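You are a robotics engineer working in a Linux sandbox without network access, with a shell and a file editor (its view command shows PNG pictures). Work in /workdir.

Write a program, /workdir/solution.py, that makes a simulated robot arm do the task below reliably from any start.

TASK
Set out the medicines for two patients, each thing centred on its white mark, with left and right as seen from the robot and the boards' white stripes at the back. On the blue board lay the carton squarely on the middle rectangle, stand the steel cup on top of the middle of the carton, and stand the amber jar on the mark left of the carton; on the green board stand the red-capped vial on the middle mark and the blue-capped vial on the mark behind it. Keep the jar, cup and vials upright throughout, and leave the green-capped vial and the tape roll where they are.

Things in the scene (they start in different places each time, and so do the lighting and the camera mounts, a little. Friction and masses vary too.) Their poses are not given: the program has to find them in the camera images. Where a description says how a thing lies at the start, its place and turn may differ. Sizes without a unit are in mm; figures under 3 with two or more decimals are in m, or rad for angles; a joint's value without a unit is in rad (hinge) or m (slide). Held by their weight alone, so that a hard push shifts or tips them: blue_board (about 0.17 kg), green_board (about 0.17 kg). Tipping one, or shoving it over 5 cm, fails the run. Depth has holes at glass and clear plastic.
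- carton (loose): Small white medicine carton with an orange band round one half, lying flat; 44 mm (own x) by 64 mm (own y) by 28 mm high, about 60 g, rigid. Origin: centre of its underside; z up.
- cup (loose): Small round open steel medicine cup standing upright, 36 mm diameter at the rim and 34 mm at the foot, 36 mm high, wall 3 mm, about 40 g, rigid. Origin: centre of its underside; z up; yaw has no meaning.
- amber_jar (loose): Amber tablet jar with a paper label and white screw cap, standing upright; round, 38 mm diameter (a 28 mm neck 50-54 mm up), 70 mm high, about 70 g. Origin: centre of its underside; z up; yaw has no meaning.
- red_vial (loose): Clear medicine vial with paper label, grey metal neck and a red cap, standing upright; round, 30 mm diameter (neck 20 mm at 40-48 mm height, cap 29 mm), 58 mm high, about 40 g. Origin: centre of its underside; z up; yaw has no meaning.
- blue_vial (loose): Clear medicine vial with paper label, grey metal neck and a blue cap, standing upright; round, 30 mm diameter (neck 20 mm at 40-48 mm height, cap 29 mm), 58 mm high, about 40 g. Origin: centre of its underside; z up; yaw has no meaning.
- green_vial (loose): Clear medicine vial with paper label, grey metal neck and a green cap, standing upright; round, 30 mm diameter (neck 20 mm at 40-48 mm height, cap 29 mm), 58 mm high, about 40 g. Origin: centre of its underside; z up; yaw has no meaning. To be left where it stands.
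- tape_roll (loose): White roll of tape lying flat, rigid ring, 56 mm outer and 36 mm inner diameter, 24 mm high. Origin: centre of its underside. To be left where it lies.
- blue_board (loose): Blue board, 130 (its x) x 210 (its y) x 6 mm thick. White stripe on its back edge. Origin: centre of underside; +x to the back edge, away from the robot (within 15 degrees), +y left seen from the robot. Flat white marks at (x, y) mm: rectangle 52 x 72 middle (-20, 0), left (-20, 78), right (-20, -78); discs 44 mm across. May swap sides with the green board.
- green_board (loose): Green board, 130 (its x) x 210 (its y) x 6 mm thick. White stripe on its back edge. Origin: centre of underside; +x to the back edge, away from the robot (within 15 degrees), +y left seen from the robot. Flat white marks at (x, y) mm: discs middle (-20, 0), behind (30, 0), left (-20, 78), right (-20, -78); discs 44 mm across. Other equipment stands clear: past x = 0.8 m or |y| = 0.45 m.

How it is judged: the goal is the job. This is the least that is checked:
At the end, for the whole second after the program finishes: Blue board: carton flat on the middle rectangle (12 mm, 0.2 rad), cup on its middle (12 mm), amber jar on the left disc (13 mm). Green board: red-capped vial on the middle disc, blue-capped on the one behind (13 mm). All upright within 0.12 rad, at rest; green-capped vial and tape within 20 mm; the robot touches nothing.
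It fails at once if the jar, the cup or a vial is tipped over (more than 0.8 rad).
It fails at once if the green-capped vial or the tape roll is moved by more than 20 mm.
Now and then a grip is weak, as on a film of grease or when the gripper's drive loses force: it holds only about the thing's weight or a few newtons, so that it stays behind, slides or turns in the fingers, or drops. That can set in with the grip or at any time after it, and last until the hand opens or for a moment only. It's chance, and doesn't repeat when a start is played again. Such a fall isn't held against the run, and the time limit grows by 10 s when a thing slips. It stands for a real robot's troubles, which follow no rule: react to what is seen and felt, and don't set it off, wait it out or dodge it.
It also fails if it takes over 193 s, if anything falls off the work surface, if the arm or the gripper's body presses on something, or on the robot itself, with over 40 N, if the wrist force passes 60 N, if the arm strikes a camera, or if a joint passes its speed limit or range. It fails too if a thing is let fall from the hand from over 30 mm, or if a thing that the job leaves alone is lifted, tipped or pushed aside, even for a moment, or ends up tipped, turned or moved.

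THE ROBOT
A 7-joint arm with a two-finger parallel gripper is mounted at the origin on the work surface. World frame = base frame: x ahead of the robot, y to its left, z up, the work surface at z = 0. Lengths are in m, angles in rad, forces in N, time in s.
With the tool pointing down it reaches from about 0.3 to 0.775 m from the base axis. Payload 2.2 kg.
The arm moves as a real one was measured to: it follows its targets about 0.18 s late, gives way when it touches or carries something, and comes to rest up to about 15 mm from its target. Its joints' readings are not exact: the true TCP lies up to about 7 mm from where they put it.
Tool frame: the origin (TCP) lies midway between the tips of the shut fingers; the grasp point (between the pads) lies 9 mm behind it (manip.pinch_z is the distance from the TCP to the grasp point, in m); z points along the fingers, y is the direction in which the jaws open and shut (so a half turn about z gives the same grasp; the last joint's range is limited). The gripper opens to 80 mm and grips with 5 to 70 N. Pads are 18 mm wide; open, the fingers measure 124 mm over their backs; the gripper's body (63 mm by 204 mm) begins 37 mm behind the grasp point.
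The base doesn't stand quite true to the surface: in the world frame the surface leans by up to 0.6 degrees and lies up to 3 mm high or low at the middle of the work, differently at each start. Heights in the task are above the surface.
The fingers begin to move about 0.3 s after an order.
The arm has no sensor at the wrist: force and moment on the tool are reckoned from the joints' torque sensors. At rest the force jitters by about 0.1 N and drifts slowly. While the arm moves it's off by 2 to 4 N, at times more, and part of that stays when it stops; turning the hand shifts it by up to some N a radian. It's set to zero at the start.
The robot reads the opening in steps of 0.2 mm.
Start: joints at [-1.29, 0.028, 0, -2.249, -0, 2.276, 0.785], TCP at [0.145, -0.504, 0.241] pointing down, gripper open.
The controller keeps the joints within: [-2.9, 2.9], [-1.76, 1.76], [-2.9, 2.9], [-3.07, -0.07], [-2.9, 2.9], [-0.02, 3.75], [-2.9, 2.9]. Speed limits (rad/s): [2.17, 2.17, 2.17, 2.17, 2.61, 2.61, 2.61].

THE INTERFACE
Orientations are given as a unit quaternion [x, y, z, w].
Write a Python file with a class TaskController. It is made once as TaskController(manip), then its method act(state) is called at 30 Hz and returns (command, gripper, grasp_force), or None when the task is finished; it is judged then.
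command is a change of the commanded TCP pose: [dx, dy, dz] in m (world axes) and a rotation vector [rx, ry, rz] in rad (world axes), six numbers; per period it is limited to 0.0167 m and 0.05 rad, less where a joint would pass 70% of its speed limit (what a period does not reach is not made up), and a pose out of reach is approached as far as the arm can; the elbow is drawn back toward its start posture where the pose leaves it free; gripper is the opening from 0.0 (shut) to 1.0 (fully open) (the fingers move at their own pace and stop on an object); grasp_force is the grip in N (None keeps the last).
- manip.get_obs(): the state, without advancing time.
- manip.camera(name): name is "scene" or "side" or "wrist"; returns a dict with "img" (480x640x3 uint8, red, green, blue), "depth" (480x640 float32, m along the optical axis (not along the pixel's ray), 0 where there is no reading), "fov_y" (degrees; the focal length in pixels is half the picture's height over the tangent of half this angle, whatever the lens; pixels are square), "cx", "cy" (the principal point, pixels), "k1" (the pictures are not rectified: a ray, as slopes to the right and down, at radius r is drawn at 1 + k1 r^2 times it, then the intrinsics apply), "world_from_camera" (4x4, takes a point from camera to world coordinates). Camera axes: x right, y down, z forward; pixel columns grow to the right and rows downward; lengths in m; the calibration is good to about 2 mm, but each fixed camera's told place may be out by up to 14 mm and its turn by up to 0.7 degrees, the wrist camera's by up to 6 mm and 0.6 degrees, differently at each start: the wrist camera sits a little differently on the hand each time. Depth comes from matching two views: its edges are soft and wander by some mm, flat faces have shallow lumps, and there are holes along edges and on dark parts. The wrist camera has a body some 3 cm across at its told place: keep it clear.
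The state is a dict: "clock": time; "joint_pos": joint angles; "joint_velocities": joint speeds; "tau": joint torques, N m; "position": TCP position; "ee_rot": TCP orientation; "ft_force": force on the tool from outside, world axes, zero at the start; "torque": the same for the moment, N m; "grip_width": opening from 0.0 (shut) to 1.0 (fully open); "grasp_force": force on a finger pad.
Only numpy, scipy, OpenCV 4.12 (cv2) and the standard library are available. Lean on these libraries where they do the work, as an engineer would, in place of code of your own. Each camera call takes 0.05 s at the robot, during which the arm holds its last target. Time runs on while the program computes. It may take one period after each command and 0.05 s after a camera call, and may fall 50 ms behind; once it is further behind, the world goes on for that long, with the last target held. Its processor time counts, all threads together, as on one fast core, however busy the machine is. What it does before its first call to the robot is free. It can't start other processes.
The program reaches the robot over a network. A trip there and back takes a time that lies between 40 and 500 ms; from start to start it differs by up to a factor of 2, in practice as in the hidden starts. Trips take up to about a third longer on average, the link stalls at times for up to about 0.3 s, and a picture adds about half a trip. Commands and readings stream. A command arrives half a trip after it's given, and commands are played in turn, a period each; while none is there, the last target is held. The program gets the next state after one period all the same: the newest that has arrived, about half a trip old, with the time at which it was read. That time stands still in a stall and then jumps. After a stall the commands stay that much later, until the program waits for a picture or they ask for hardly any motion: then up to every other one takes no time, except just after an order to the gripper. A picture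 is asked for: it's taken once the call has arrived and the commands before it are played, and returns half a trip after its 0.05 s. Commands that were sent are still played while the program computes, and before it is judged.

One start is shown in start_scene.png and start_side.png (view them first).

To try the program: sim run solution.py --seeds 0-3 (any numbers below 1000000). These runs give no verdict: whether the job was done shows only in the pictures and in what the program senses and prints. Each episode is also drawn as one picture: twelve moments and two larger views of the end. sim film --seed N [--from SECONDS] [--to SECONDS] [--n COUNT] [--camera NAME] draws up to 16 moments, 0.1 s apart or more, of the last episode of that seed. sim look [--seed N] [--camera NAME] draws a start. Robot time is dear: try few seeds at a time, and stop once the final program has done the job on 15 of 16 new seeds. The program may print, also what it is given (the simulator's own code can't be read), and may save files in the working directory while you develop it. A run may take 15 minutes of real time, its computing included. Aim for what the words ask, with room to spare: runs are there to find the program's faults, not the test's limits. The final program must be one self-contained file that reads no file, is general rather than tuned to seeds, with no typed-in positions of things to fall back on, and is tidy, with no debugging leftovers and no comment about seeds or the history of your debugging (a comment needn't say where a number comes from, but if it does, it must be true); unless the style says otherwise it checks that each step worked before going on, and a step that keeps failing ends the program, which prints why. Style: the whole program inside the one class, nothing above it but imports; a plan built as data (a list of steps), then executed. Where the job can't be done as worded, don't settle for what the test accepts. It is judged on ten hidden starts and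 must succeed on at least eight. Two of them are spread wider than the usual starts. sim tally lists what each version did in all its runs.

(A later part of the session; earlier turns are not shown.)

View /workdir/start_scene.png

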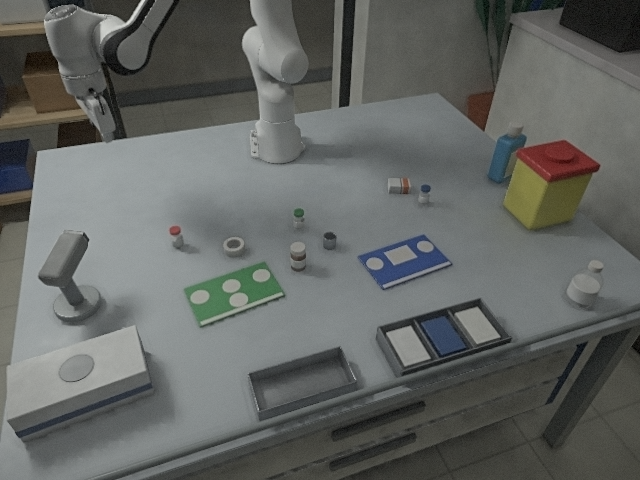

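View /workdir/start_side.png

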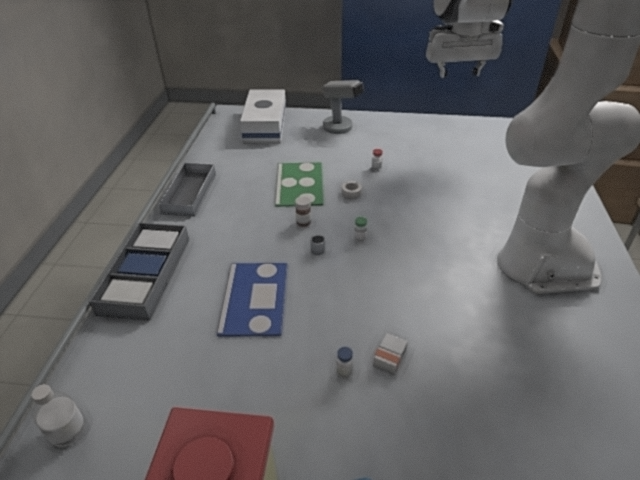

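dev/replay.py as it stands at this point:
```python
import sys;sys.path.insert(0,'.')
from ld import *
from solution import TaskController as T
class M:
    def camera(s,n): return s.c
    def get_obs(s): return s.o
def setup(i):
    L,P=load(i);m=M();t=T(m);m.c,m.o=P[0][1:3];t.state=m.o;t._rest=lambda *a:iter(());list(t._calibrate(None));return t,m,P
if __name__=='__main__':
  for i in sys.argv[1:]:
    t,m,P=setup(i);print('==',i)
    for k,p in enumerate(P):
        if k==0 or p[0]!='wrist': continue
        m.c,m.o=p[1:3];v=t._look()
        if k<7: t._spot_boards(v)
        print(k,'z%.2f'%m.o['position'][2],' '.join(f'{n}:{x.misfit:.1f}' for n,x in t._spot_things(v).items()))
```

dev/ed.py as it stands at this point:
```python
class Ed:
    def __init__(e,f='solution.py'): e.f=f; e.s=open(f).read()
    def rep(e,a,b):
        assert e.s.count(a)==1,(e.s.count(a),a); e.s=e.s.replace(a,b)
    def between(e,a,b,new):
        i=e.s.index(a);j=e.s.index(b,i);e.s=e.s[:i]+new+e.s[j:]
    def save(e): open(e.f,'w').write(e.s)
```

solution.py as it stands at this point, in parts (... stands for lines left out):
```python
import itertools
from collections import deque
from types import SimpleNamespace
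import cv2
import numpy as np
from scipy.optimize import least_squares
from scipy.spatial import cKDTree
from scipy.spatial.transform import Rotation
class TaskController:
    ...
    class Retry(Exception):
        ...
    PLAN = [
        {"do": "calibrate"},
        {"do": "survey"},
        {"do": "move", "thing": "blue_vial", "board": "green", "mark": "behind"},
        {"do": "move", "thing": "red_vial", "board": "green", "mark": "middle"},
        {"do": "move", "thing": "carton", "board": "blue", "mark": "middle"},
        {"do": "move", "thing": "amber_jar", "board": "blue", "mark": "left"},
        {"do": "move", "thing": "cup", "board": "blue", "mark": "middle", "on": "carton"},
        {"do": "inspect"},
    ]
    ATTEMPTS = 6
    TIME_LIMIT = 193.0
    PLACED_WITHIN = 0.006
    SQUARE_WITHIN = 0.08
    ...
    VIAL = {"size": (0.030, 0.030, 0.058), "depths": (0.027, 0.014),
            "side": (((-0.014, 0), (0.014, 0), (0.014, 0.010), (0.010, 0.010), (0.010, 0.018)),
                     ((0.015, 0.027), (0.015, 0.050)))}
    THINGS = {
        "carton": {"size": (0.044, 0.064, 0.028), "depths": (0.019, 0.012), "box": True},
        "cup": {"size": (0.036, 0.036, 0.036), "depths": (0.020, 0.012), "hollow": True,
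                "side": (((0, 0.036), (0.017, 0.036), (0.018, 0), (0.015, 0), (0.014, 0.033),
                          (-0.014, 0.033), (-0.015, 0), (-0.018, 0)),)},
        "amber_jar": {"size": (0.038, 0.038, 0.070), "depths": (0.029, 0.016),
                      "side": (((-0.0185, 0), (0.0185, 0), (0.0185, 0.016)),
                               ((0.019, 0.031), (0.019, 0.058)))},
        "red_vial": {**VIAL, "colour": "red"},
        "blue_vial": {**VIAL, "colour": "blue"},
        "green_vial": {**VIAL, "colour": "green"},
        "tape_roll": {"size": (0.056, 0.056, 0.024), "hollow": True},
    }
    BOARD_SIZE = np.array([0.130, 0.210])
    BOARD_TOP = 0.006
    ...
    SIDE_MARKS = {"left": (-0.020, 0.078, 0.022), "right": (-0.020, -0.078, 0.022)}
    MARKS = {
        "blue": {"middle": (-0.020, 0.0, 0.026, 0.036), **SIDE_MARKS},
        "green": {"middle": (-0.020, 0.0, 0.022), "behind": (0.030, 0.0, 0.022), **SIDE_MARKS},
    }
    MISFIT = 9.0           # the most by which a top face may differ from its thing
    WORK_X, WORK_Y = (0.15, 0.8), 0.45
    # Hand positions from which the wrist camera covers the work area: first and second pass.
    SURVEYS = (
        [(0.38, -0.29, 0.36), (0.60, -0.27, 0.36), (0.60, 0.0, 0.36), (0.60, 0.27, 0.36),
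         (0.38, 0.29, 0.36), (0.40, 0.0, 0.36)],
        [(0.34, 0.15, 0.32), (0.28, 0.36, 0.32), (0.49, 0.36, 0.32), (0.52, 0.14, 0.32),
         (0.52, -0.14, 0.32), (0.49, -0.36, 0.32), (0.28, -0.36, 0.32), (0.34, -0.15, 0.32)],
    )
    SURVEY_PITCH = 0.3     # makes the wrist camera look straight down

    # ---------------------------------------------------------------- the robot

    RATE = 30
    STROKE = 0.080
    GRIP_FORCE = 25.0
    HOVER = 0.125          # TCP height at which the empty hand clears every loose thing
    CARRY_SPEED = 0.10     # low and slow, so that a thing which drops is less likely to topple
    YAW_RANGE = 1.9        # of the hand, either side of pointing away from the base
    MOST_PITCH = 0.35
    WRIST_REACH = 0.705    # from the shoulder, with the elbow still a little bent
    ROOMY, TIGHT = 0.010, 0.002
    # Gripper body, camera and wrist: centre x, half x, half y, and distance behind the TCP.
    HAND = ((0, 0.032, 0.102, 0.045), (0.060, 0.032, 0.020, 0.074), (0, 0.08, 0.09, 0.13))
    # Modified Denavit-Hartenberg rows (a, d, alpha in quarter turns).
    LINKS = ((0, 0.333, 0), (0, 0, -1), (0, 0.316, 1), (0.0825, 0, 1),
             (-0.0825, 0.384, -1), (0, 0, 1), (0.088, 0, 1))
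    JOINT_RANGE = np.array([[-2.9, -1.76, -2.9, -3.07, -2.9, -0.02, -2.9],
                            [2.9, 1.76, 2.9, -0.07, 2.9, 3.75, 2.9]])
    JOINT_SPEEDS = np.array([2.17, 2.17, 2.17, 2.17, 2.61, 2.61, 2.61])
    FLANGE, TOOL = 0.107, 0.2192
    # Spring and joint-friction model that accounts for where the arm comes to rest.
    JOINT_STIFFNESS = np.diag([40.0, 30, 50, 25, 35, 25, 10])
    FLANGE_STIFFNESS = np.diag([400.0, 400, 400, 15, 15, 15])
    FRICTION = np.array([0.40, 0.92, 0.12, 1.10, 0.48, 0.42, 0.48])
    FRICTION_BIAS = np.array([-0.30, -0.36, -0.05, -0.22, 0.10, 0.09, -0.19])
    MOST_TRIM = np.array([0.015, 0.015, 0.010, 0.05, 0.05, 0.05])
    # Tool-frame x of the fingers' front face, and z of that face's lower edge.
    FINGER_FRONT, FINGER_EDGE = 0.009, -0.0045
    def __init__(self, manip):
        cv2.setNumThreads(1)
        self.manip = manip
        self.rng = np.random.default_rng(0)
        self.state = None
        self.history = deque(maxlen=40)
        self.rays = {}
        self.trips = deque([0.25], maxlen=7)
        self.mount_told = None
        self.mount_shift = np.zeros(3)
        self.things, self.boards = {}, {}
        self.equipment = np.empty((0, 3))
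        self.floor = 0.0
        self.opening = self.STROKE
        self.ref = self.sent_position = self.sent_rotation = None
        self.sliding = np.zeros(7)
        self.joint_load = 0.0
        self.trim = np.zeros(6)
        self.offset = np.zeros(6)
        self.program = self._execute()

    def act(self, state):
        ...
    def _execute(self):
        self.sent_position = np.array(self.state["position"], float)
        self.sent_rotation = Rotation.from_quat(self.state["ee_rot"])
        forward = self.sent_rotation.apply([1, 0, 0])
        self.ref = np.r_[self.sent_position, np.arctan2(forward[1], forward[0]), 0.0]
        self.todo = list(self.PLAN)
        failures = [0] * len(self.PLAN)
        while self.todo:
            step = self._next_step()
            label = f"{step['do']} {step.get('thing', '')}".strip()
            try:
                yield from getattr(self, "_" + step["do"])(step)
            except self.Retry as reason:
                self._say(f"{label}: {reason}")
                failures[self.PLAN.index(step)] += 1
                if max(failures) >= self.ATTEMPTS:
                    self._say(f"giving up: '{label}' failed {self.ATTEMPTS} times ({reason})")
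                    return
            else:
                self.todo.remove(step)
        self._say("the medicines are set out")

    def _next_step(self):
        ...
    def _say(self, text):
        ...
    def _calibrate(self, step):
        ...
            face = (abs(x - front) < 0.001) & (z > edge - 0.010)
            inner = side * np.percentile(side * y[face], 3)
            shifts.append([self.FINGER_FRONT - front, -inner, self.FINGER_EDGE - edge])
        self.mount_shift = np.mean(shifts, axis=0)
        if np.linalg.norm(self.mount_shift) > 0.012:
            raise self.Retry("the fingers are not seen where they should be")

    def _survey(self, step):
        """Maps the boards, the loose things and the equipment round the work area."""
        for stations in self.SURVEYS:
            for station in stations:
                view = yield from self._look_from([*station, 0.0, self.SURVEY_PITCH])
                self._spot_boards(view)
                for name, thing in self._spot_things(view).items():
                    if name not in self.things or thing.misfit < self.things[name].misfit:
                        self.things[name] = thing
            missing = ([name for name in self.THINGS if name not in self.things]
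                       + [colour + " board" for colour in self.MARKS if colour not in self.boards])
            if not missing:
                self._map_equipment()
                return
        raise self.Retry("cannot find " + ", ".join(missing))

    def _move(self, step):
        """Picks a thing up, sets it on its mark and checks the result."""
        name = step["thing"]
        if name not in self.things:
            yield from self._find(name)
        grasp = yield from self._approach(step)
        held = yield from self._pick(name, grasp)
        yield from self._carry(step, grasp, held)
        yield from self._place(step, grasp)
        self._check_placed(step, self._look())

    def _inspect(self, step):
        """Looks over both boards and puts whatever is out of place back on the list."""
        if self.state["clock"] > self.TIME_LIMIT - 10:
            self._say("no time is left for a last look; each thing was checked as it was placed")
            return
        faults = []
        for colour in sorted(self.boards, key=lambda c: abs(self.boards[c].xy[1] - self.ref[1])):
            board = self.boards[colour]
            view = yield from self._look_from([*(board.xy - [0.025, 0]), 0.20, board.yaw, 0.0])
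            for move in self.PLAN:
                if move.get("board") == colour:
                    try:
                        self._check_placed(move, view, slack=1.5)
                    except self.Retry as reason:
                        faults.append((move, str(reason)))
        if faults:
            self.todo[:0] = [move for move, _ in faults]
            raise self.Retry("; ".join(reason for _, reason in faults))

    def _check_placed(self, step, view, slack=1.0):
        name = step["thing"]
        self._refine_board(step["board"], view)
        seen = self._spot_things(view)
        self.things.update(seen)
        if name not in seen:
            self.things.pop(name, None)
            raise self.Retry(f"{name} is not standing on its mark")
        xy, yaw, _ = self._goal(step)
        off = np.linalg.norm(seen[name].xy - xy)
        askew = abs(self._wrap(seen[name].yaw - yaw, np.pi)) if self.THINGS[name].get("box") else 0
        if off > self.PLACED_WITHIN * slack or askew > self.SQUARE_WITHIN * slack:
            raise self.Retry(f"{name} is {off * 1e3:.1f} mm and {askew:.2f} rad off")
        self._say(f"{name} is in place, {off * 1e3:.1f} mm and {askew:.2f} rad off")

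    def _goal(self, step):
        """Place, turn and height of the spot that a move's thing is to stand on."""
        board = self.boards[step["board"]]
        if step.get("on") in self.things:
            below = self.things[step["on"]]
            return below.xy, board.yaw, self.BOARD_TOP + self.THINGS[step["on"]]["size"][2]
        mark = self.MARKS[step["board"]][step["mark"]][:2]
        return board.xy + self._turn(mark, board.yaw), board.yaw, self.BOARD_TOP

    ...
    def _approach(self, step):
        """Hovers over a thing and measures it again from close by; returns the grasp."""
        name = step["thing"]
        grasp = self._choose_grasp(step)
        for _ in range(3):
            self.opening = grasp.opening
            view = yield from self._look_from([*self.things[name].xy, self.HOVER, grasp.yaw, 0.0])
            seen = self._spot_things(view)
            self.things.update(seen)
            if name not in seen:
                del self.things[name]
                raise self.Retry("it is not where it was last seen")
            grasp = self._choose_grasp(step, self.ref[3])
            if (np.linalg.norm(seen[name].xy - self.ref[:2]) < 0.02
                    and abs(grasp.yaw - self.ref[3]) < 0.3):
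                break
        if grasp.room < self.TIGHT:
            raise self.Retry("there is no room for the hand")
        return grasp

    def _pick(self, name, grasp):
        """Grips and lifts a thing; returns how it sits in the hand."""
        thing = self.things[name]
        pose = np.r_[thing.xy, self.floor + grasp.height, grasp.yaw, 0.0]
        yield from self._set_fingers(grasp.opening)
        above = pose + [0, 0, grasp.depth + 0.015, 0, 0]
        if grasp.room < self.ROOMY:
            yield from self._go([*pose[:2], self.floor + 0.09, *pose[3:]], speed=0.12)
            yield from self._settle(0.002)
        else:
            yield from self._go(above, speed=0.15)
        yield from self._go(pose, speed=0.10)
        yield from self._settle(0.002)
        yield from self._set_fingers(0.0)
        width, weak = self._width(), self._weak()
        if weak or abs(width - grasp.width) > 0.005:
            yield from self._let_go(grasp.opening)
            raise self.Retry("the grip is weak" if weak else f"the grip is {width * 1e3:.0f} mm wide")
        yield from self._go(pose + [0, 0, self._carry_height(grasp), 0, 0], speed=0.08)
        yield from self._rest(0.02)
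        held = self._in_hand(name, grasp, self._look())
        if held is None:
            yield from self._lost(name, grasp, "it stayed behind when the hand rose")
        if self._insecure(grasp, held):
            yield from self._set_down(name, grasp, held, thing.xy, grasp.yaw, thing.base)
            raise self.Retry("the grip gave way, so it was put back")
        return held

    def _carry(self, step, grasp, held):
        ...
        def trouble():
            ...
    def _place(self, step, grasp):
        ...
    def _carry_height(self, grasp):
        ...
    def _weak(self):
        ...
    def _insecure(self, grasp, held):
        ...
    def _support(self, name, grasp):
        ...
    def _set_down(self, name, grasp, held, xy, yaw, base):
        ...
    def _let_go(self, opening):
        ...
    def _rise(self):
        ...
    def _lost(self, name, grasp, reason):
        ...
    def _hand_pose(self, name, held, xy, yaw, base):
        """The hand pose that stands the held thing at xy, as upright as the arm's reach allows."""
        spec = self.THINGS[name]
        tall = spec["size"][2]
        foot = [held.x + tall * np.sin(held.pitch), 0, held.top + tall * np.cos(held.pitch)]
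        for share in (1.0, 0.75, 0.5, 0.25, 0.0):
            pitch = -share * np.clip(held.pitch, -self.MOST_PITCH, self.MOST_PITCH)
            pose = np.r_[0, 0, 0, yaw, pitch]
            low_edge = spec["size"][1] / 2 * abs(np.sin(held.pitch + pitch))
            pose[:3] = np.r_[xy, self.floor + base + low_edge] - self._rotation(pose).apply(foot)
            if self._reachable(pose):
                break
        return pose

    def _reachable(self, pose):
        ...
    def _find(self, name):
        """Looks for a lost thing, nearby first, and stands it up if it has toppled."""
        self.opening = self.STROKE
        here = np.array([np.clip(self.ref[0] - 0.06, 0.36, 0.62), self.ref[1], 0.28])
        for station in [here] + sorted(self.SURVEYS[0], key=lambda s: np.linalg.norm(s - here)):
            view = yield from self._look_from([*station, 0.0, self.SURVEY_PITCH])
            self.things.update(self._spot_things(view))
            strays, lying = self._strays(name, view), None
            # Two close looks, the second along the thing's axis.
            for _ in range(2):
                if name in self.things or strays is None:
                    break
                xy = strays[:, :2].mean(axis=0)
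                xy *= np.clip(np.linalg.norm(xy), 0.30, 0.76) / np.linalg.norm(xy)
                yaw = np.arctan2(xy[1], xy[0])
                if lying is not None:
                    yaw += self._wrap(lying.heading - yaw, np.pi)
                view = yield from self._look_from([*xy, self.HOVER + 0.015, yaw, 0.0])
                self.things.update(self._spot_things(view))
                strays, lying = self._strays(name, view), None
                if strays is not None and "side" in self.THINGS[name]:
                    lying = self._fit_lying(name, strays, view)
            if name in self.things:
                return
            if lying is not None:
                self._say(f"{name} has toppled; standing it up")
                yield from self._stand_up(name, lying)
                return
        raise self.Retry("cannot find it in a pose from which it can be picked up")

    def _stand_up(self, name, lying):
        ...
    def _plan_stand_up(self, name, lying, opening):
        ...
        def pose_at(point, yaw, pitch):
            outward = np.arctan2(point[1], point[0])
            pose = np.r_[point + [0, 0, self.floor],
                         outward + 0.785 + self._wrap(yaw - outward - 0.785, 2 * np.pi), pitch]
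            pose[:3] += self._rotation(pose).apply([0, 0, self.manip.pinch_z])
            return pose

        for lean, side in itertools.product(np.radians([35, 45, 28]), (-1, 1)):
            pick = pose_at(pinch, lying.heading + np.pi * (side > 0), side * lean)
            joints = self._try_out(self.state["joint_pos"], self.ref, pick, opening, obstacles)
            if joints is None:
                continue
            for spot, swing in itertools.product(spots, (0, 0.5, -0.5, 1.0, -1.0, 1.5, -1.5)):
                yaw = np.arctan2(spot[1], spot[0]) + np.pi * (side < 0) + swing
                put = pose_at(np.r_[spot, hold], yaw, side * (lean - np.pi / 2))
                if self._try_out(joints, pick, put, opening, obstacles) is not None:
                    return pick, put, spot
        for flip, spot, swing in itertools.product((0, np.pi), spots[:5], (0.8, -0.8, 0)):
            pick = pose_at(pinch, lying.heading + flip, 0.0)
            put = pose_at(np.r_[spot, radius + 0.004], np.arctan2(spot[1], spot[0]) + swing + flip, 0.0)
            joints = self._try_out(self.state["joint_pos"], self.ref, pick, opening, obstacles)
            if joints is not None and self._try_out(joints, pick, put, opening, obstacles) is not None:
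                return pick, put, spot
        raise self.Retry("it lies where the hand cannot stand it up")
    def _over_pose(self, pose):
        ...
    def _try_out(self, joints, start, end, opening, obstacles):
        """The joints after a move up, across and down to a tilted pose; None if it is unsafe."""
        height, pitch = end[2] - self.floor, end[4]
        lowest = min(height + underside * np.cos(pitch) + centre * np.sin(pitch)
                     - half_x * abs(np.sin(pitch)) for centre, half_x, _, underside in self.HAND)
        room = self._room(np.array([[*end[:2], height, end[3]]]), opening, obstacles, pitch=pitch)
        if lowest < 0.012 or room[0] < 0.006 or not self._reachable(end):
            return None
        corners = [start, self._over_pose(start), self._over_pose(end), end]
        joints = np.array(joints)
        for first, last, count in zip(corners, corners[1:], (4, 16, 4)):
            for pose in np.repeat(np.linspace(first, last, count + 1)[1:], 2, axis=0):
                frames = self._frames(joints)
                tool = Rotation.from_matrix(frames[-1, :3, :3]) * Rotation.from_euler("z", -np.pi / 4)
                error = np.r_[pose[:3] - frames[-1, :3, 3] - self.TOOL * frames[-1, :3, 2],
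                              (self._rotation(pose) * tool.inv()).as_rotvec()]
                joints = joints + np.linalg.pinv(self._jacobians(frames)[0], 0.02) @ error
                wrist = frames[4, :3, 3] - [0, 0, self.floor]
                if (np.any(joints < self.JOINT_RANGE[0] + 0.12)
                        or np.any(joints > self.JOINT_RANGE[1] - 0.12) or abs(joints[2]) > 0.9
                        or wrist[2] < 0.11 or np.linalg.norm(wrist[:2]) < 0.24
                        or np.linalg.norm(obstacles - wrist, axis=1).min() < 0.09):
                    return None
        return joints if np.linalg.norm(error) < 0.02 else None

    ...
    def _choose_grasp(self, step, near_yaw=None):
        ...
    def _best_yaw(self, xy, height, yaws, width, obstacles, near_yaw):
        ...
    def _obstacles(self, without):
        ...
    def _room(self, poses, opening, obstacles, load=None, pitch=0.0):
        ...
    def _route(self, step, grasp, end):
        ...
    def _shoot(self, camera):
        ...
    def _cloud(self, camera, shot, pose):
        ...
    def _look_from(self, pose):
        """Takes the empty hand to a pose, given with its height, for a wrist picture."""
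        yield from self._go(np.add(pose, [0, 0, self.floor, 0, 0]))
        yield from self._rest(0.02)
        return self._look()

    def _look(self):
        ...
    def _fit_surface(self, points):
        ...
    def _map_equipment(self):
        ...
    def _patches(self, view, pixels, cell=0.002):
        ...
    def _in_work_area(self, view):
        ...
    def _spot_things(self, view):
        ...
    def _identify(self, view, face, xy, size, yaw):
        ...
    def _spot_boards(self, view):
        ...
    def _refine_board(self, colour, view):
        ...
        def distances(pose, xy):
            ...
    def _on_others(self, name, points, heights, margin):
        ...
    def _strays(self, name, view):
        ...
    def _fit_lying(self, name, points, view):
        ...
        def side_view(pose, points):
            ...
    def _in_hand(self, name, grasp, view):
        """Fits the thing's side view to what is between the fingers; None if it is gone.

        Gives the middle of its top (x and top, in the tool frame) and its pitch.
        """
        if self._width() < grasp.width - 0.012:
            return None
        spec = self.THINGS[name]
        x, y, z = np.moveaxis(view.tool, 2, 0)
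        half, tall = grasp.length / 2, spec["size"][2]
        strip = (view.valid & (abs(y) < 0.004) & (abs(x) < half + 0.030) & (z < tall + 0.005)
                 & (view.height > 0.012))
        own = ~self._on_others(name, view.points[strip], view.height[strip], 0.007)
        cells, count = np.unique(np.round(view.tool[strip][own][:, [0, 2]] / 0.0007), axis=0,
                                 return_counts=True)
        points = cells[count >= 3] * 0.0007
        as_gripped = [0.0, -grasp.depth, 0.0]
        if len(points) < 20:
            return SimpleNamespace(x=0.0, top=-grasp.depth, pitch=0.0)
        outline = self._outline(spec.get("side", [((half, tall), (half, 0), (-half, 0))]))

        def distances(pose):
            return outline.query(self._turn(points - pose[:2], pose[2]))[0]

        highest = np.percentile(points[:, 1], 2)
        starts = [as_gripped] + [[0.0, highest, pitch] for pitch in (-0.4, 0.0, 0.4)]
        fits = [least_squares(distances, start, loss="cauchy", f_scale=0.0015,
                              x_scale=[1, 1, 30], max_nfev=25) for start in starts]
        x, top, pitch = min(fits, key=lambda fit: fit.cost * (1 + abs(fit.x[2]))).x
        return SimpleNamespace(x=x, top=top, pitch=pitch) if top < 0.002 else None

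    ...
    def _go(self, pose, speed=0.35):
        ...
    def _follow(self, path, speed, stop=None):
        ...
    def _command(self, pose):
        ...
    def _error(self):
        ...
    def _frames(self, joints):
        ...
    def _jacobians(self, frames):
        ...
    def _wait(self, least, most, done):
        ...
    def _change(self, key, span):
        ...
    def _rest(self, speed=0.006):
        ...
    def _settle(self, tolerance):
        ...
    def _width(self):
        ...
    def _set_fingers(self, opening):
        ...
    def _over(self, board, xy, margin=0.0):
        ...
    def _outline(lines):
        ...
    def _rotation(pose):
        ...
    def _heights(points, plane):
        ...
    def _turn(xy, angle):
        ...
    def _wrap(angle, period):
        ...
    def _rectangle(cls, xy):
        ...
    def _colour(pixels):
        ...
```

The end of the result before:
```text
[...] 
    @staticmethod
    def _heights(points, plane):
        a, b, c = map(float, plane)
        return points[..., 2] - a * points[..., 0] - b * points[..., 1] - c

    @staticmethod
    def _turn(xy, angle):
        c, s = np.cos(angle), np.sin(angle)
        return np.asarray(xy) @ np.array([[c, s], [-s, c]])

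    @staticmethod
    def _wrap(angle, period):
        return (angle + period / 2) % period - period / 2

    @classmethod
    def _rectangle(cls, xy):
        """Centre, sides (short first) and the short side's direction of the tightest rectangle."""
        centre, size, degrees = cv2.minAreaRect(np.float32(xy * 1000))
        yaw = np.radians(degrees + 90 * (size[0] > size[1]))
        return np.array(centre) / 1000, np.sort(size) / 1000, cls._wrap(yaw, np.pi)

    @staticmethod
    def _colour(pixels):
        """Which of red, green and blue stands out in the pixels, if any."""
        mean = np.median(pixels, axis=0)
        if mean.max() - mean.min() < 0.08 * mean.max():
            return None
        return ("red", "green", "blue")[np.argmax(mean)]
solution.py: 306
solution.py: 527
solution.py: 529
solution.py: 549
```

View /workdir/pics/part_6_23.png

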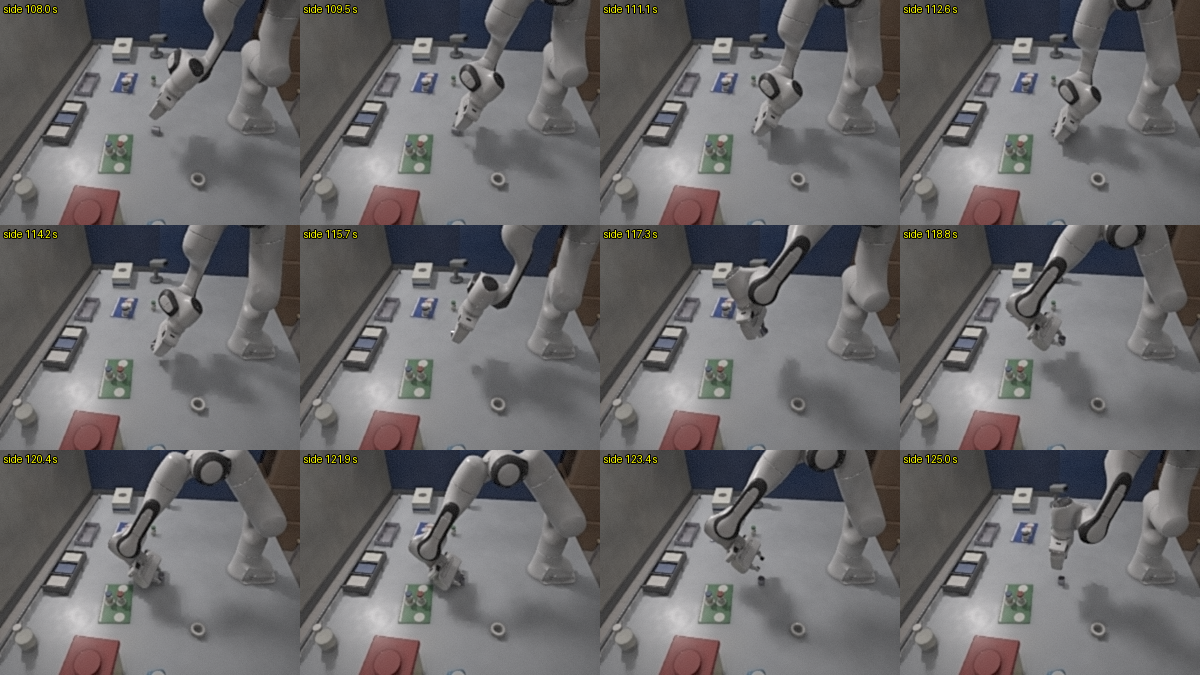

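```bash
cd /workdir; cat > dev/cup.py <<'E'
from replay import *
from scipy.optimize import least_squares
for i in ('54314','78081','31843','44772','20483','47599','49814','27206','81579'):
    t,m,P=setup(i);out=[]
    for k,p in enumerate(P):
        if k==0 or p[0]!='wrist': continue
        m.c,m.o=p[1:3];v=t._look()
        if k<7: t._spot_boards(v); t.things.update(t._spot_things(v)); continue
        s=t._spot_things(v)
        if 'cup' in s and k>len(P)-8:
            c=s['cup'];d=v.points[...,:2]-c.xy;r=np.linalg.norm(d,axis=2);kk=v.valid&(r<.026)&(abs(v.height-c.base-.036)<.0025)
            f=least_squares(lambda x:np.linalg.norm(v.points[kk][:,:2]-x,axis=1)-.0165,c.xy,loss='soft_l1',f_scale=.001).x
            yaw=np.arctan2(-v.pose[1,1],-v.pose[0,1])
            o=f'{k}: circ-rect {t._turn(f-c.xy,-yaw)*1e3}'
            if 'carton' in s and c.base>.02: o+=f' cup-carton {t._turn(c.xy-s["carton"].xy,-yaw)*1e3}'
            out.append(o)
    print(i,*out,sep='  ')
    if i in('54314','44772'):
        class MM:
            def camera(s,n): return [p for p in P if p[0]==n][0][1]
            def get_obs(s): return m.o
        t.manip=MM();t._map_equipment();e=t.equipment
        for sg in (1,-1):
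            q=e[(e[:,1]*sg>.4)&(e[:,2]>.1)];print(q[np.argsort(abs(q[:,1]))[:4]].tolist().__repr__()[:0],q[np.argsort(abs(q[:,1]))[:4]],q[:,2].max())
E
python3 dev/cup.py
```

```text
54314  25: circ-rect [0.379 0.322]  28: circ-rect [ 0.141 -0.047] cup-carton [ 0.017 -2.807]  29: circ-rect [-0.043  0.021] cup-carton [ 1.567 -2.959]
 [[0.871 0.488 0.135]
 [0.851 0.514 0.136]
 [0.865 0.517 0.137]
 [0.859 0.52  0.134]] 0.22064045011997224
 [[ 0.78  -0.506  0.1  ]
 [ 0.466 -0.559  0.179]
 [ 0.504 -0.573  0.171]
 [ 0.486 -0.575  0.171]] 0.1849238121509552
78081  25: circ-rect [0.008 0.413]  28: circ-rect [-0.27   0.321] cup-carton [ 1.329 -1.447]  29: circ-rect [-0.015  0.013] cup-carton [-0.035 -1.413]
31843  25: circ-rect [-0.446  0.03 ]  28: circ-rect [-0.686  0.214] cup-carton [ 2.254 -2.514]  29: circ-rect [-0.342 -0.155] cup-carton [ 0.293 -2.901]
44772  25: circ-rect [-0.408  0.14 ]  28: circ-rect [-0.694  0.054] cup-carton [ 4.11 -0.52]  29: circ-rect [-0.044 -0.066] cup-carton [ 2.634 -2.518]
 [[0.866 0.491 0.137]
 [0.855 0.493 0.136]
 [0.851 0.504 0.136]
 [0.861 0.505 0.135]] 0.2218769931793213
 [[ 0.76  -0.508  0.101]
 [ 0.733 -0.555  0.101]
 [ 0.47  -0.568  0.179]
 [ 0.745 -0.571  0.104]] 0.1872981333732605
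20483  25: circ-rect [0.294 0.035]  28: circ-rect [-0.389  0.116] cup-carton [ 0.941 -1.936]  29: circ-rect [-0.16   0.275] cup-carton [ 1.189 -1.935]
47599  27: circ-rect [0.198 0.177]  30: circ-rect [ 0.125 -0.203] cup-carton [ 1.345 -0.792]  31: circ-rect [ 0.683 -0.136] cup-carton [ 0.99  -0.281]
49814  32: circ-rect [-0.077  0.148]  35: circ-rect [-0.108 -0.258] cup-carton [-0.211 -3.991]  36: circ-rect [-0.122 -0.063] cup-carton [ 2.23  -3.304]
27206  32: circ-rect [ 0.562 -0.097]  35: circ-rect [-0.043  0.105] cup-carton [ 0.927 -2.238]  36: circ-rect [-0.086  0.106] cup-carton [ 2.651 -0.787]
81579  32: circ-rect [ 0.522 -0.093]  35: circ-rect [-0.124  0.014] cup-carton [ 0.254 -0.767]  36: circ-rect [0.759 0.142] cup-carton [-1.267 -0.377]
```

```bash
cd /workdir; python3 - <<'E'
import sys;sys.path.insert(0,'dev')
from ed import Ed
e=Ed()
e.between("    def _survey","    def _move",'''    def _survey(self, step):
        """Maps the boards, the loose things and the equipment round the work area."""
        for count, station in enumerate(self.SURVEY + self.SECOND_SURVEY, 1):
            view = yield from self._look_from([*station, 0.0, self.SURVEY_PITCH])
            self._spot_boards(view)
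            for name, thing in self._spot_things(view).items():
                if name not in self.things or thing.misfit < self.things[name].misfit:
                    self.things[name] = thing
            missing = ([name for name in self.THINGS if name not in self.things]
                       + [colour + " board" for colour in self.MARKS if colour not in self.boards])
            if not missing and count >= len(self.SURVEY):
                self._map_equipment()
                return
        raise self.Retry("cannot find " + ", ".join(missing))

''')
e.between("    # Hand positions from which","    SURVEY_PITCH",'''    # Hand positions from which the wrist camera covers the work area, and others in between.
    SURVEY = [(0.38, -0.29, 0.36), (0.60, -0.27, 0.36), (0.60, 0.0, 0.36), (0.60, 0.27, 0.36),
              (0.38, 0.29, 0.36), (0.40, 0.0, 0.36)]
    SECOND_SURVEY = [(0.34, 0.15, 0.32), (0.28, 0.36, 0.32), (0.49, 0.36, 0.32),
                     (0.62, 0.14, 0.36), (0.62, -0.14, 0.36), (0.49, -0.36, 0.32),
                     (0.28, -0.36, 0.32), (0.34, -0.15, 0.32)]
''')
e.rep("sorted(self.SURVEYS[0],","sorted(self.SURVEY,")
e.rep("        self._check_placed(step, self._look())\n","""        self._check_placed(step, self._see_board(step["board"], self._look()))
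""")
e.between("            for move in self.PLAN:\n","        if faults:",'''            seen = self._see_board(colour, view)
            moves = [move for move in self.PLAN if move.get("board") == colour]
            covered = [move.get("on") for move in moves if move["thing"] in seen]
            for move in moves:
                if move["thing"] in seen or move["thing"] not in covered:
                    try:
                        self._check_placed(move, seen, slack=1.5)
                    except self.Retry as reason:
                        faults.append((move, str(reason)))
''')
e.between("    def _check_placed","        if name not in seen:\n            self.things.pop",'''    def _see_board(self, colour, view):
        self._refine_board(colour, view)
        seen = self._spot_things(view)
        self.things.update(seen)
        return seen

    def _check_placed(self, step, seen, slack=1.0):
        name, board = step["thing"], self.boards[step["board"]]
''')
e.rep('''        self._say(f"{name} is in place''','''        self.placed[name] = self._turn(seen[name].xy - board.xy, -board.yaw)
        self._say(f"{name} is in place''')
e.between('''        if step.get("on") in self.things:''',"    # ------",'''        spot, height = self.MARKS[step["board"]][step["mark"]][:2], self.BOARD_TOP
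        if "on" in step:
            spot = self.placed.get(step["on"], spot)
            height += self.THINGS[step["on"]]["size"][2]
        return board.xy + self._turn(spot, board.yaw), board.yaw, height

''')
e.rep("        self.equipment = np.empty","        self.placed = {}           # where each placed thing was seen, in its board's frame\n        self.equipment = np.empty")
e.rep('''        yield from self._go(np.add(pose, [0, 0, self.floor, 0, 0]))
''','''        pose = np.add(pose, [0, 0, self.floor, 0, 0])
        direct = np.linspace(self.ref, pose, 25)[:, :4] - [0, 0, self.floor, 0]
        room = self._room(direct, self.STROKE, self.equipment)
        if room.min() < min(self.ROOMY, room[0], room[-1]):
            for xy_yaw in (self.ref.copy(), pose):
                yield from self._go([*xy_yaw[:2], self.floor + 2 * self.HOVER, *xy_yaw[3:]])
        yield from self._go(pose)
''')
e.s=e.s.replace("xy_yaw","end")
e.rep('''        as_gripped = [0.0, -grasp.depth, 0.0]
        if len(points) < 20:
            return SimpleNamespace(x=0.0, top=-grasp.depth, pitch=0.0)
''','''        by_touch = None if self._weak() else SimpleNamespace(x=0.0, top=-grasp.depth, pitch=0.0)
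        if len(points) < 20:
            return by_touch
''')
e.rep("starts = [as_gripped] + [","starts = [[0.0, -grasp.depth, 0.0]] + [")
e.rep("if top < 0.002 else None","if top < 0.002 else by_touch")
e.rep('''as upright as the arm's reach allows."""''','''as upright as reach and room allow."""''')
e.rep('''            if self._reachable(pose):
                break
''','''            room = self._room(pose[None, :4] - [0, 0, self.floor, 0], spec["size"][0],
                              self._obstacles({name}), pitch=pitch)
            if self._reachable(pose) and room[0] > self.TIGHT:
                break
''')
e.rep('''            raise self.Retry("the grip is weak" if weak else f"the grip is {width * 1e3:.0f} mm wide")
''','''            raise self.Retry("the grip is " + ("weak" if weak else f"{width * 1e3:.0f} mm wide"))
''')
e.rep('''            put = pose_at(np.r_[spot, radius + 0.004], np.arctan2(spot[1], spot[0]) + swing + flip, 0.0)
            joints = self._try_out(self.state["joint_pos"], self.ref, pick, opening, obstacles)
            if joints is not None and self._try_out(joints, pick, put, opening, obstacles) is not None:
                return pick, put, spot
''','''            yaw = np.arctan2(spot[1], spot[0]) + swing + flip
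            put = pose_at(np.r_[spot, radius + 0.005], yaw, 0.0)
            joints = self._try_out(self.state["joint_pos"], self.ref, pick, opening, obstacles)
            if joints is None:
                continue
            if self._try_out(joints, pick, put, opening, obstacles) is not None:
                return pick, put, spot
''')
e.rep('''                tool = Rotation.from_matrix(frames[-1, :3, :3]) * Rotation.from_euler("z", -np.pi / 4)
''','''                tool = Rotation.from_matrix(frames[-1, :3, :3]) * self.TOOL_TURN
''')
e.rep("    FLANGE, TOOL = 0.107, 0.2192\n",'''    FLANGE, TOOL = 0.107, 0.2192           # distances from the last joint's frame
    TOOL_TURN = Rotation.from_euler("z", -np.pi / 4)
''')
e.rep("        self.ref = self.sent_position","        self.todo = list(self.PLAN)\n        self.ref = self.sent_position")
e.rep("        self.todo = list(self.PLAN)\n        failures","        failures")
e.rep("    ROOMY, TIGHT = 0.010, 0.002\n","    ROOMY, TIGHT = 0.010, 0.002            # preferred and least clearance of the hand\n")
e.rep("    MOST_PITCH = 0.35\n","    MOST_PITCH = 0.35      # of the hand, to right a thing that has turned in the fingers\n")
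e.rep('''            pose = np.r_[point + [0, 0, self.floor],
                         outward + 0.785 + self._wrap(yaw - outward - 0.785, 2 * np.pi), pitch]
''','''            middle = outward + np.pi / 4           # the yaw at which the last joint is centred
            pose = np.r_[point + [0, 0, self.floor], middle + self._wrap(yaw - middle, 2 * np.pi),
                         pitch]
''')
e.save()
E
sed -n 312,480p solution.py; awk 'length>100{print FILENAME": "FNR}' solution.py; sim run solution.py --seeds 100-103
```

```text
            yield from self._let_go(grasp.opening)
            raise self.Retry("the grip is " + ("weak" if weak else f"{width * 1e3:.0f} mm wide"))
        yield from self._go(pose + [0, 0, self._carry_height(grasp), 0, 0], speed=0.08)
        yield from self._rest(0.02)
        held = self._in_hand(name, grasp, self._look())
        if held is None:
            yield from self._lost(name, grasp, "it stayed behind when the hand rose")
        if self._insecure(grasp, held):
            yield from self._set_down(name, grasp, held, thing.xy, grasp.yaw, thing.base)
            raise self.Retry("the grip gave way, so it was put back")
        return held

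    def _carry(self, step, grasp, held):
        """Carries the held thing to just over its goal, watching the grip on the way."""
        name = step["thing"]
        xy, _, base = self._goal(step)
        height = max(self._carry_height(grasp), base + 0.016)
        end = self._hand_pose(name, held, xy, grasp.place_yaw, height)

        def trouble():
            return (self._width() < width - 0.008
                    or ((self._weak() or abs(self._width() - width) > 0.0006)
                        and self._support(name, grasp) is not None))

        paths = self._route(step, grasp, end)
        while paths:
            width = self._width()
            paths[0] = yield from self._follow(paths[0], self.CARRY_SPEED, trouble)
            if paths[0] is None:
                paths.pop(0)
                continue
            yield from self._rest(0.02)
            held = self._in_hand(name, grasp, self._look())
            if held is None:
                yield from self._lost(name, grasp, "it dropped on the way")
            support = self._support(name, grasp)
            if self._insecure(grasp, held) and support is not None:
                yield from self._set_down(name, grasp, held, self.ref[:2], self.ref[3], support)
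                raise self.Retry("the grip gave way, so it was set down on the way")
        yield from self._rest()

    def _place(self, step, grasp):
        name = step["thing"]
        view = self._look()
        held = self._in_hand(name, grasp, view)
        if held is None:
            yield from self._lost(name, grasp, "it dropped over its mark")
        planned_yaw = self.boards[step["board"]].yaw
        self._refine_board(step["board"], view)
        xy, yaw, base = self._goal(step)
        yield from self._set_down(name, grasp, held, xy, grasp.place_yaw + yaw - planned_yaw, base)

    def _carry_height(self, grasp):
        """Just high enough for a slipping thing to come free of the fingers, not be dragged."""
        return self.BOARD_TOP + grasp.depth

    def _weak(self):
        return self.state["grasp_force"] < 0.5 * self.GRIP_FORCE

    def _insecure(self, grasp, held):
        return self._weak() or abs(held.top + grasp.depth) > 0.006 or abs(held.pitch) > 0.15

    def _support(self, name, grasp):
        """Height of the flat, free spot under the held thing; None if there is no such spot."""
        xy, reach = self.ref[:2], np.hypot(grasp.length, grasp.width) / 2
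        corners = xy + reach * np.array([[1, 1], [1, -1], [-1, 1], [-1, -1]])
        on_board = np.any([self._over(board, corners) for board in self.boards.values()], axis=0)
        if on_board.any() != on_board.all():
            return None
        base = self.BOARD_TOP * on_board.all()
        hang = self.THINGS[name]["size"][2] - grasp.depth
        room = self._room(np.array([[*xy, base + hang, self.ref[3]]]), grasp.release,
                          self._obstacles({name}), (grasp.length / 2, grasp.width / 2, hang))
        return base if room[0] > self.ROOMY else None

    def _set_down(self, name, grasp, held, xy, yaw, base):
        """Centres the held thing just over a spot, presses it on lightly and lets go."""
        pose = self._hand_pose(name, held, xy, yaw, base)
        yield from self._go(pose + [0, 0, 0.007, 0, 0], speed=0.08)
        yield from self._settle(0.0015)
        yield from self._go(pose - [0, 0, 0.002, 0, 0], speed=0.03)
        yield from self._rest()
        self.things[name].xy, self.things[name].base = np.array(xy), base
        yield from self._let_go(grasp.release)

    def _let_go(self, opening):
        yield from self._set_fingers(opening)
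        yield from self._rise()

    def _rise(self):
        height = max(self.ref[2], self.floor + self.HOVER)
        yield from self._go([*self.ref[:2], height, *self.ref[3:]], speed=0.15)
        if abs(self.ref[4]) > 0.1:
            yield from self._go([*self.ref[:4], 0.0], speed=0.2)
        yield from self._rest()

    def _lost(self, name, grasp, reason):
        """Gets the hand out of the way and looks for the thing it no longer holds."""
        del self.things[name]
        yield from self._rise()
        yield from self._set_fingers(grasp.opening)
        self.things.update(self._spot_things(self._look()))
        raise self.Retry(reason)

    def _hand_pose(self, name, held, xy, yaw, base):
        """The hand pose that stands the held thing at xy, as upright as reach and room allow."""
        spec = self.THINGS[name]
        tall = spec["size"][2]
        foot = [held.x + tall * np.sin(held.pitch), 0, held.top + tall * np.cos(held.pitch)]
        for share in (1.0, 0.75, 0.5, 0.25, 0.0):
            pitch = -share * np.clip(held.pitch, -self.MOST_PITCH, self.MOST_PITCH)
            pose = np.r_[0, 0, 0, yaw, pitch]
            low_edge = spec["size"][1] / 2 * abs(np.sin(held.pitch + pitch))
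            pose[:3] = np.r_[xy, self.floor + base + low_edge] - self._rotation(pose).apply(foot)
            room = self._room(pose[None, :4] - [0, 0, self.floor, 0], spec["size"][0],
                              self._obstacles({name}), pitch=pitch)
            if self._reachable(pose) and room[0] > self.TIGHT:
                break
        return pose

    def _reachable(self, pose):
        fingers = self._rotation(pose).apply([0, 0, 1])
        last_joint = pose[:3] - self.TOOL * fingers - [0, 0, self.LINKS[0][1]]
        across = last_joint - (last_joint @ fingers) * fingers
        return np.hypot(np.linalg.norm(across) - self.LINKS[6][0],
                        last_joint @ fingers) < self.WRIST_REACH

    # ---------------------------------------------------- recovering from a fall

    def _find(self, name):
        """Looks for a lost thing, nearby first, and stands it up if it has toppled."""
        self.opening = self.STROKE
        here = np.array([np.clip(self.ref[0] - 0.06, 0.36, 0.62), self.ref[1], 0.28])
        for station in [here] + sorted(self.SURVEY, key=lambda s: np.linalg.norm(s - here)):
            view = yield from self._look_from([*station, 0.0, self.SURVEY_PITCH])
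            self.things.update(self._spot_things(view))
            strays, lying = self._strays(name, view), None
            # Two close looks, the second along the thing's axis.
            for _ in range(2):
                if name in self.things or strays is None:
                    break
                xy = strays[:, :2].mean(axis=0)
                xy *= np.clip(np.linalg.norm(xy), 0.30, 0.76) / np.linalg.norm(xy)
                yaw = np.arctan2(xy[1], xy[0])
                if lying is not None:
                    yaw += self._wrap(lying.heading - yaw, np.pi)
                view = yield from self._look_from([*xy, self.HOVER + 0.015, yaw, 0.0])
                self.things.update(self._spot_things(view))
                strays, lying = self._strays(name, view), None
                if strays is not None and "side" in self.THINGS[name]:
                    lying = self._fit_lying(name, strays, view)
            if name in self.things:
                return
            if lying is not None:
                self._say(f"{name} has toppled; standing it up")
                yield from self._stand_up(name, lying)
                return
        raise self.Retry("cannot find it in a pose from which it can be picked up")

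    def _stand_up(self, name, lying):
        """Grips a lying thing with the hand leaning one way and sets it down leaning the other."""
        width = self.THINGS[name]["size"][0]
        opening = width + 0.024
        pick, put, spot = self._plan_stand_up(name, lying, opening)
        self.opening = opening
        yield from self._go(self._over_pose(pick), speed=0.2)
        yield from self._set_fingers(opening)
        yield from self._go(pick + [0, 0, 0.04, 0, 0], speed=0.10)
        yield from self._settle(0.003)
seed 100: ran (111.57 s, 0.67 s of it while the program computed)
  peaks (forces smoothed over 0.04 s; joint_speed as a share of its limit): {'wrist_N': 4.46, 'joint_speed': 0.53}
  printed:
    [  28.7 s] blue_vial is in place, 1.3 mm and 0.00 rad off
    [  44.6 s] red_vial is in place, 1.1 mm and 0.00 rad off
    [  63.2 s] carton is in place, 1.3 mm and 0.03 rad off
    [  77.8 s] amber_jar is in place, 1.5 mm and 0.00 rad off
    [  86.9 s] move cup: it stayed behind when the hand rose
    [ 105.6 s] cup is in place, 0.3 mm and 0.00 rad off
    [ 107.4 s] carton is in place, 0.5 mm and 0.03 rad off
    [ 107.4 s] amber_jar is in place, 0.8 mm and 0.00 rad off
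    [ 107.4 s] cup is in place, 0.8 mm and 0.00 rad off
    [ 110.2 s] blue_vial is in place, 1.0 mm and 0.00 rad off
    [ 110.2 s] red_vial is in place, 1.0 mm and 0.00 rad off
    [ 110.2 s] the medicines are set out
seed 101: ran (100.37 s, 0.54 s of it while the program computed)
  peaks (forces smoothed over 0.04 s; joint_speed as a share of its limit): {'wrist_N': 4.41, 'joint_speed': 0.42}
  printed:
    [  27.9 s] blue_vial is in place, 0.2 mm and 0.00 rad off
    [  41.9 s] red_vial is in place, 0.9 mm and 0.00 rad off
    [  59.3 s] carton is in place, 1.7 mm and 0.01 rad off
    [  77.3 s] amber_jar is in place, 0.3 mm and 0.00 rad off
    [  94.6 s] cup is in place, 1.3 mm and 0.00 rad off
    [  96.4 s] carton is in place, 1.3 mm and 0.01 rad off
    [  96.4 s] amber_jar is in place, 0.7 mm and 0.00 rad off
    [  96.4 s] cup is in place, 0.8 mm and 0.00 rad off
    [  99.0 s] blue_vial is in place, 0.9 mm and 0.00 rad off
    [  99.0 s] red_vial is in place, 1.7 mm and 0.00 rad off
    [  99.0 s] the medicines are set out
seed 102: ran (111.13 s, 0.51 s of it while the program computed)
  peaks (forces smoothed over 0.04 s; joint_speed as a share of its limit): {'wrist_N': 5.44, 'joint_speed': 0.52}
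  printed:
    [  23.0 s] move blue_vial: it stayed behind when the hand rose
    [  39.5 s] blue_vial is in place, 3.4 mm and 0.00 rad off
    [  54.0 s] red_vial is in place, 0.5 mm and 0.00 rad off
    [  74.6 s] carton is in place, 2.5 mm and 0.00 rad off
    [  89.3 s] amber_jar is in place, 0.7 mm and 0.00 rad off
    [ 105.3 s] cup is in place, 0.7 mm and 0.00 rad off
    [ 107.4 s] carton is in place, 1.5 mm and 0.01 rad off
    [ 107.4 s] amber_jar is in place, 1.8 mm and 0.00 rad off
    [ 107.4 s] cup is in place, 1.1 mm and 0.00 rad off
    [ 109.8 s] blue_vial is in place, 3.5 mm and 0.00 rad off
    [ 109.8 s] red_vial is in place, 1.2 mm and 0.00 rad off
    [ 109.8 s] the medicines are set out
seed 103: ran (123.47 s, 0.61 s of it while the program computed)
  peaks (forces smoothed over 0.04 s; joint_speed as a share of its limit): {'wrist_N': 5.75, 'joint_speed': 0.5}
  printed:
    [  29.4 s] move blue_vial: the grip gave way, so it was put back
    [  42.8 s] blue_vial is in place, 1.3 mm and 0.00 rad off
    [  55.5 s] move red_vial: the grip gave way, so it was put back
    [  68.6 s] red_vial is in place, 2.1 mm and 0.00 rad off
    [  85.4 s] carton is in place, 1.4 mm and 0.04 rad off
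    [ 101.3 s] amber_jar is in place, 1.4 mm and 0.00 rad off
    [ 117.3 s] cup is in place, 1.4 mm and 0.00 rad off
    [ 119.3 s] carton is in place, 2.2 mm and 0.04 rad off
    [ 119.3 s] amber_jar is in place, 1.2 mm and 0.00 rad off
    [ 119.3 s] cup is in place, 1.5 mm and 0.00 rad off
    [ 122.1 s] blue_vial is in place, 1.7 mm and 0.00 rad off
    [ 122.1 s] red_vial is in place, 1.7 mm and 0.00 rad off
    [ 122.1 s] the medicines are set out
seed 100 drawn, picture: /workdir/pics/film_32_100.png
seed 101 drawn, picture: /workdir/pics/film_32_101.png
seed 102 drawn, picture: /workdir/pics/film_32_102.png
seed 103 drawn, picture: /workdir/pics/film_32_103.png
4 run
```

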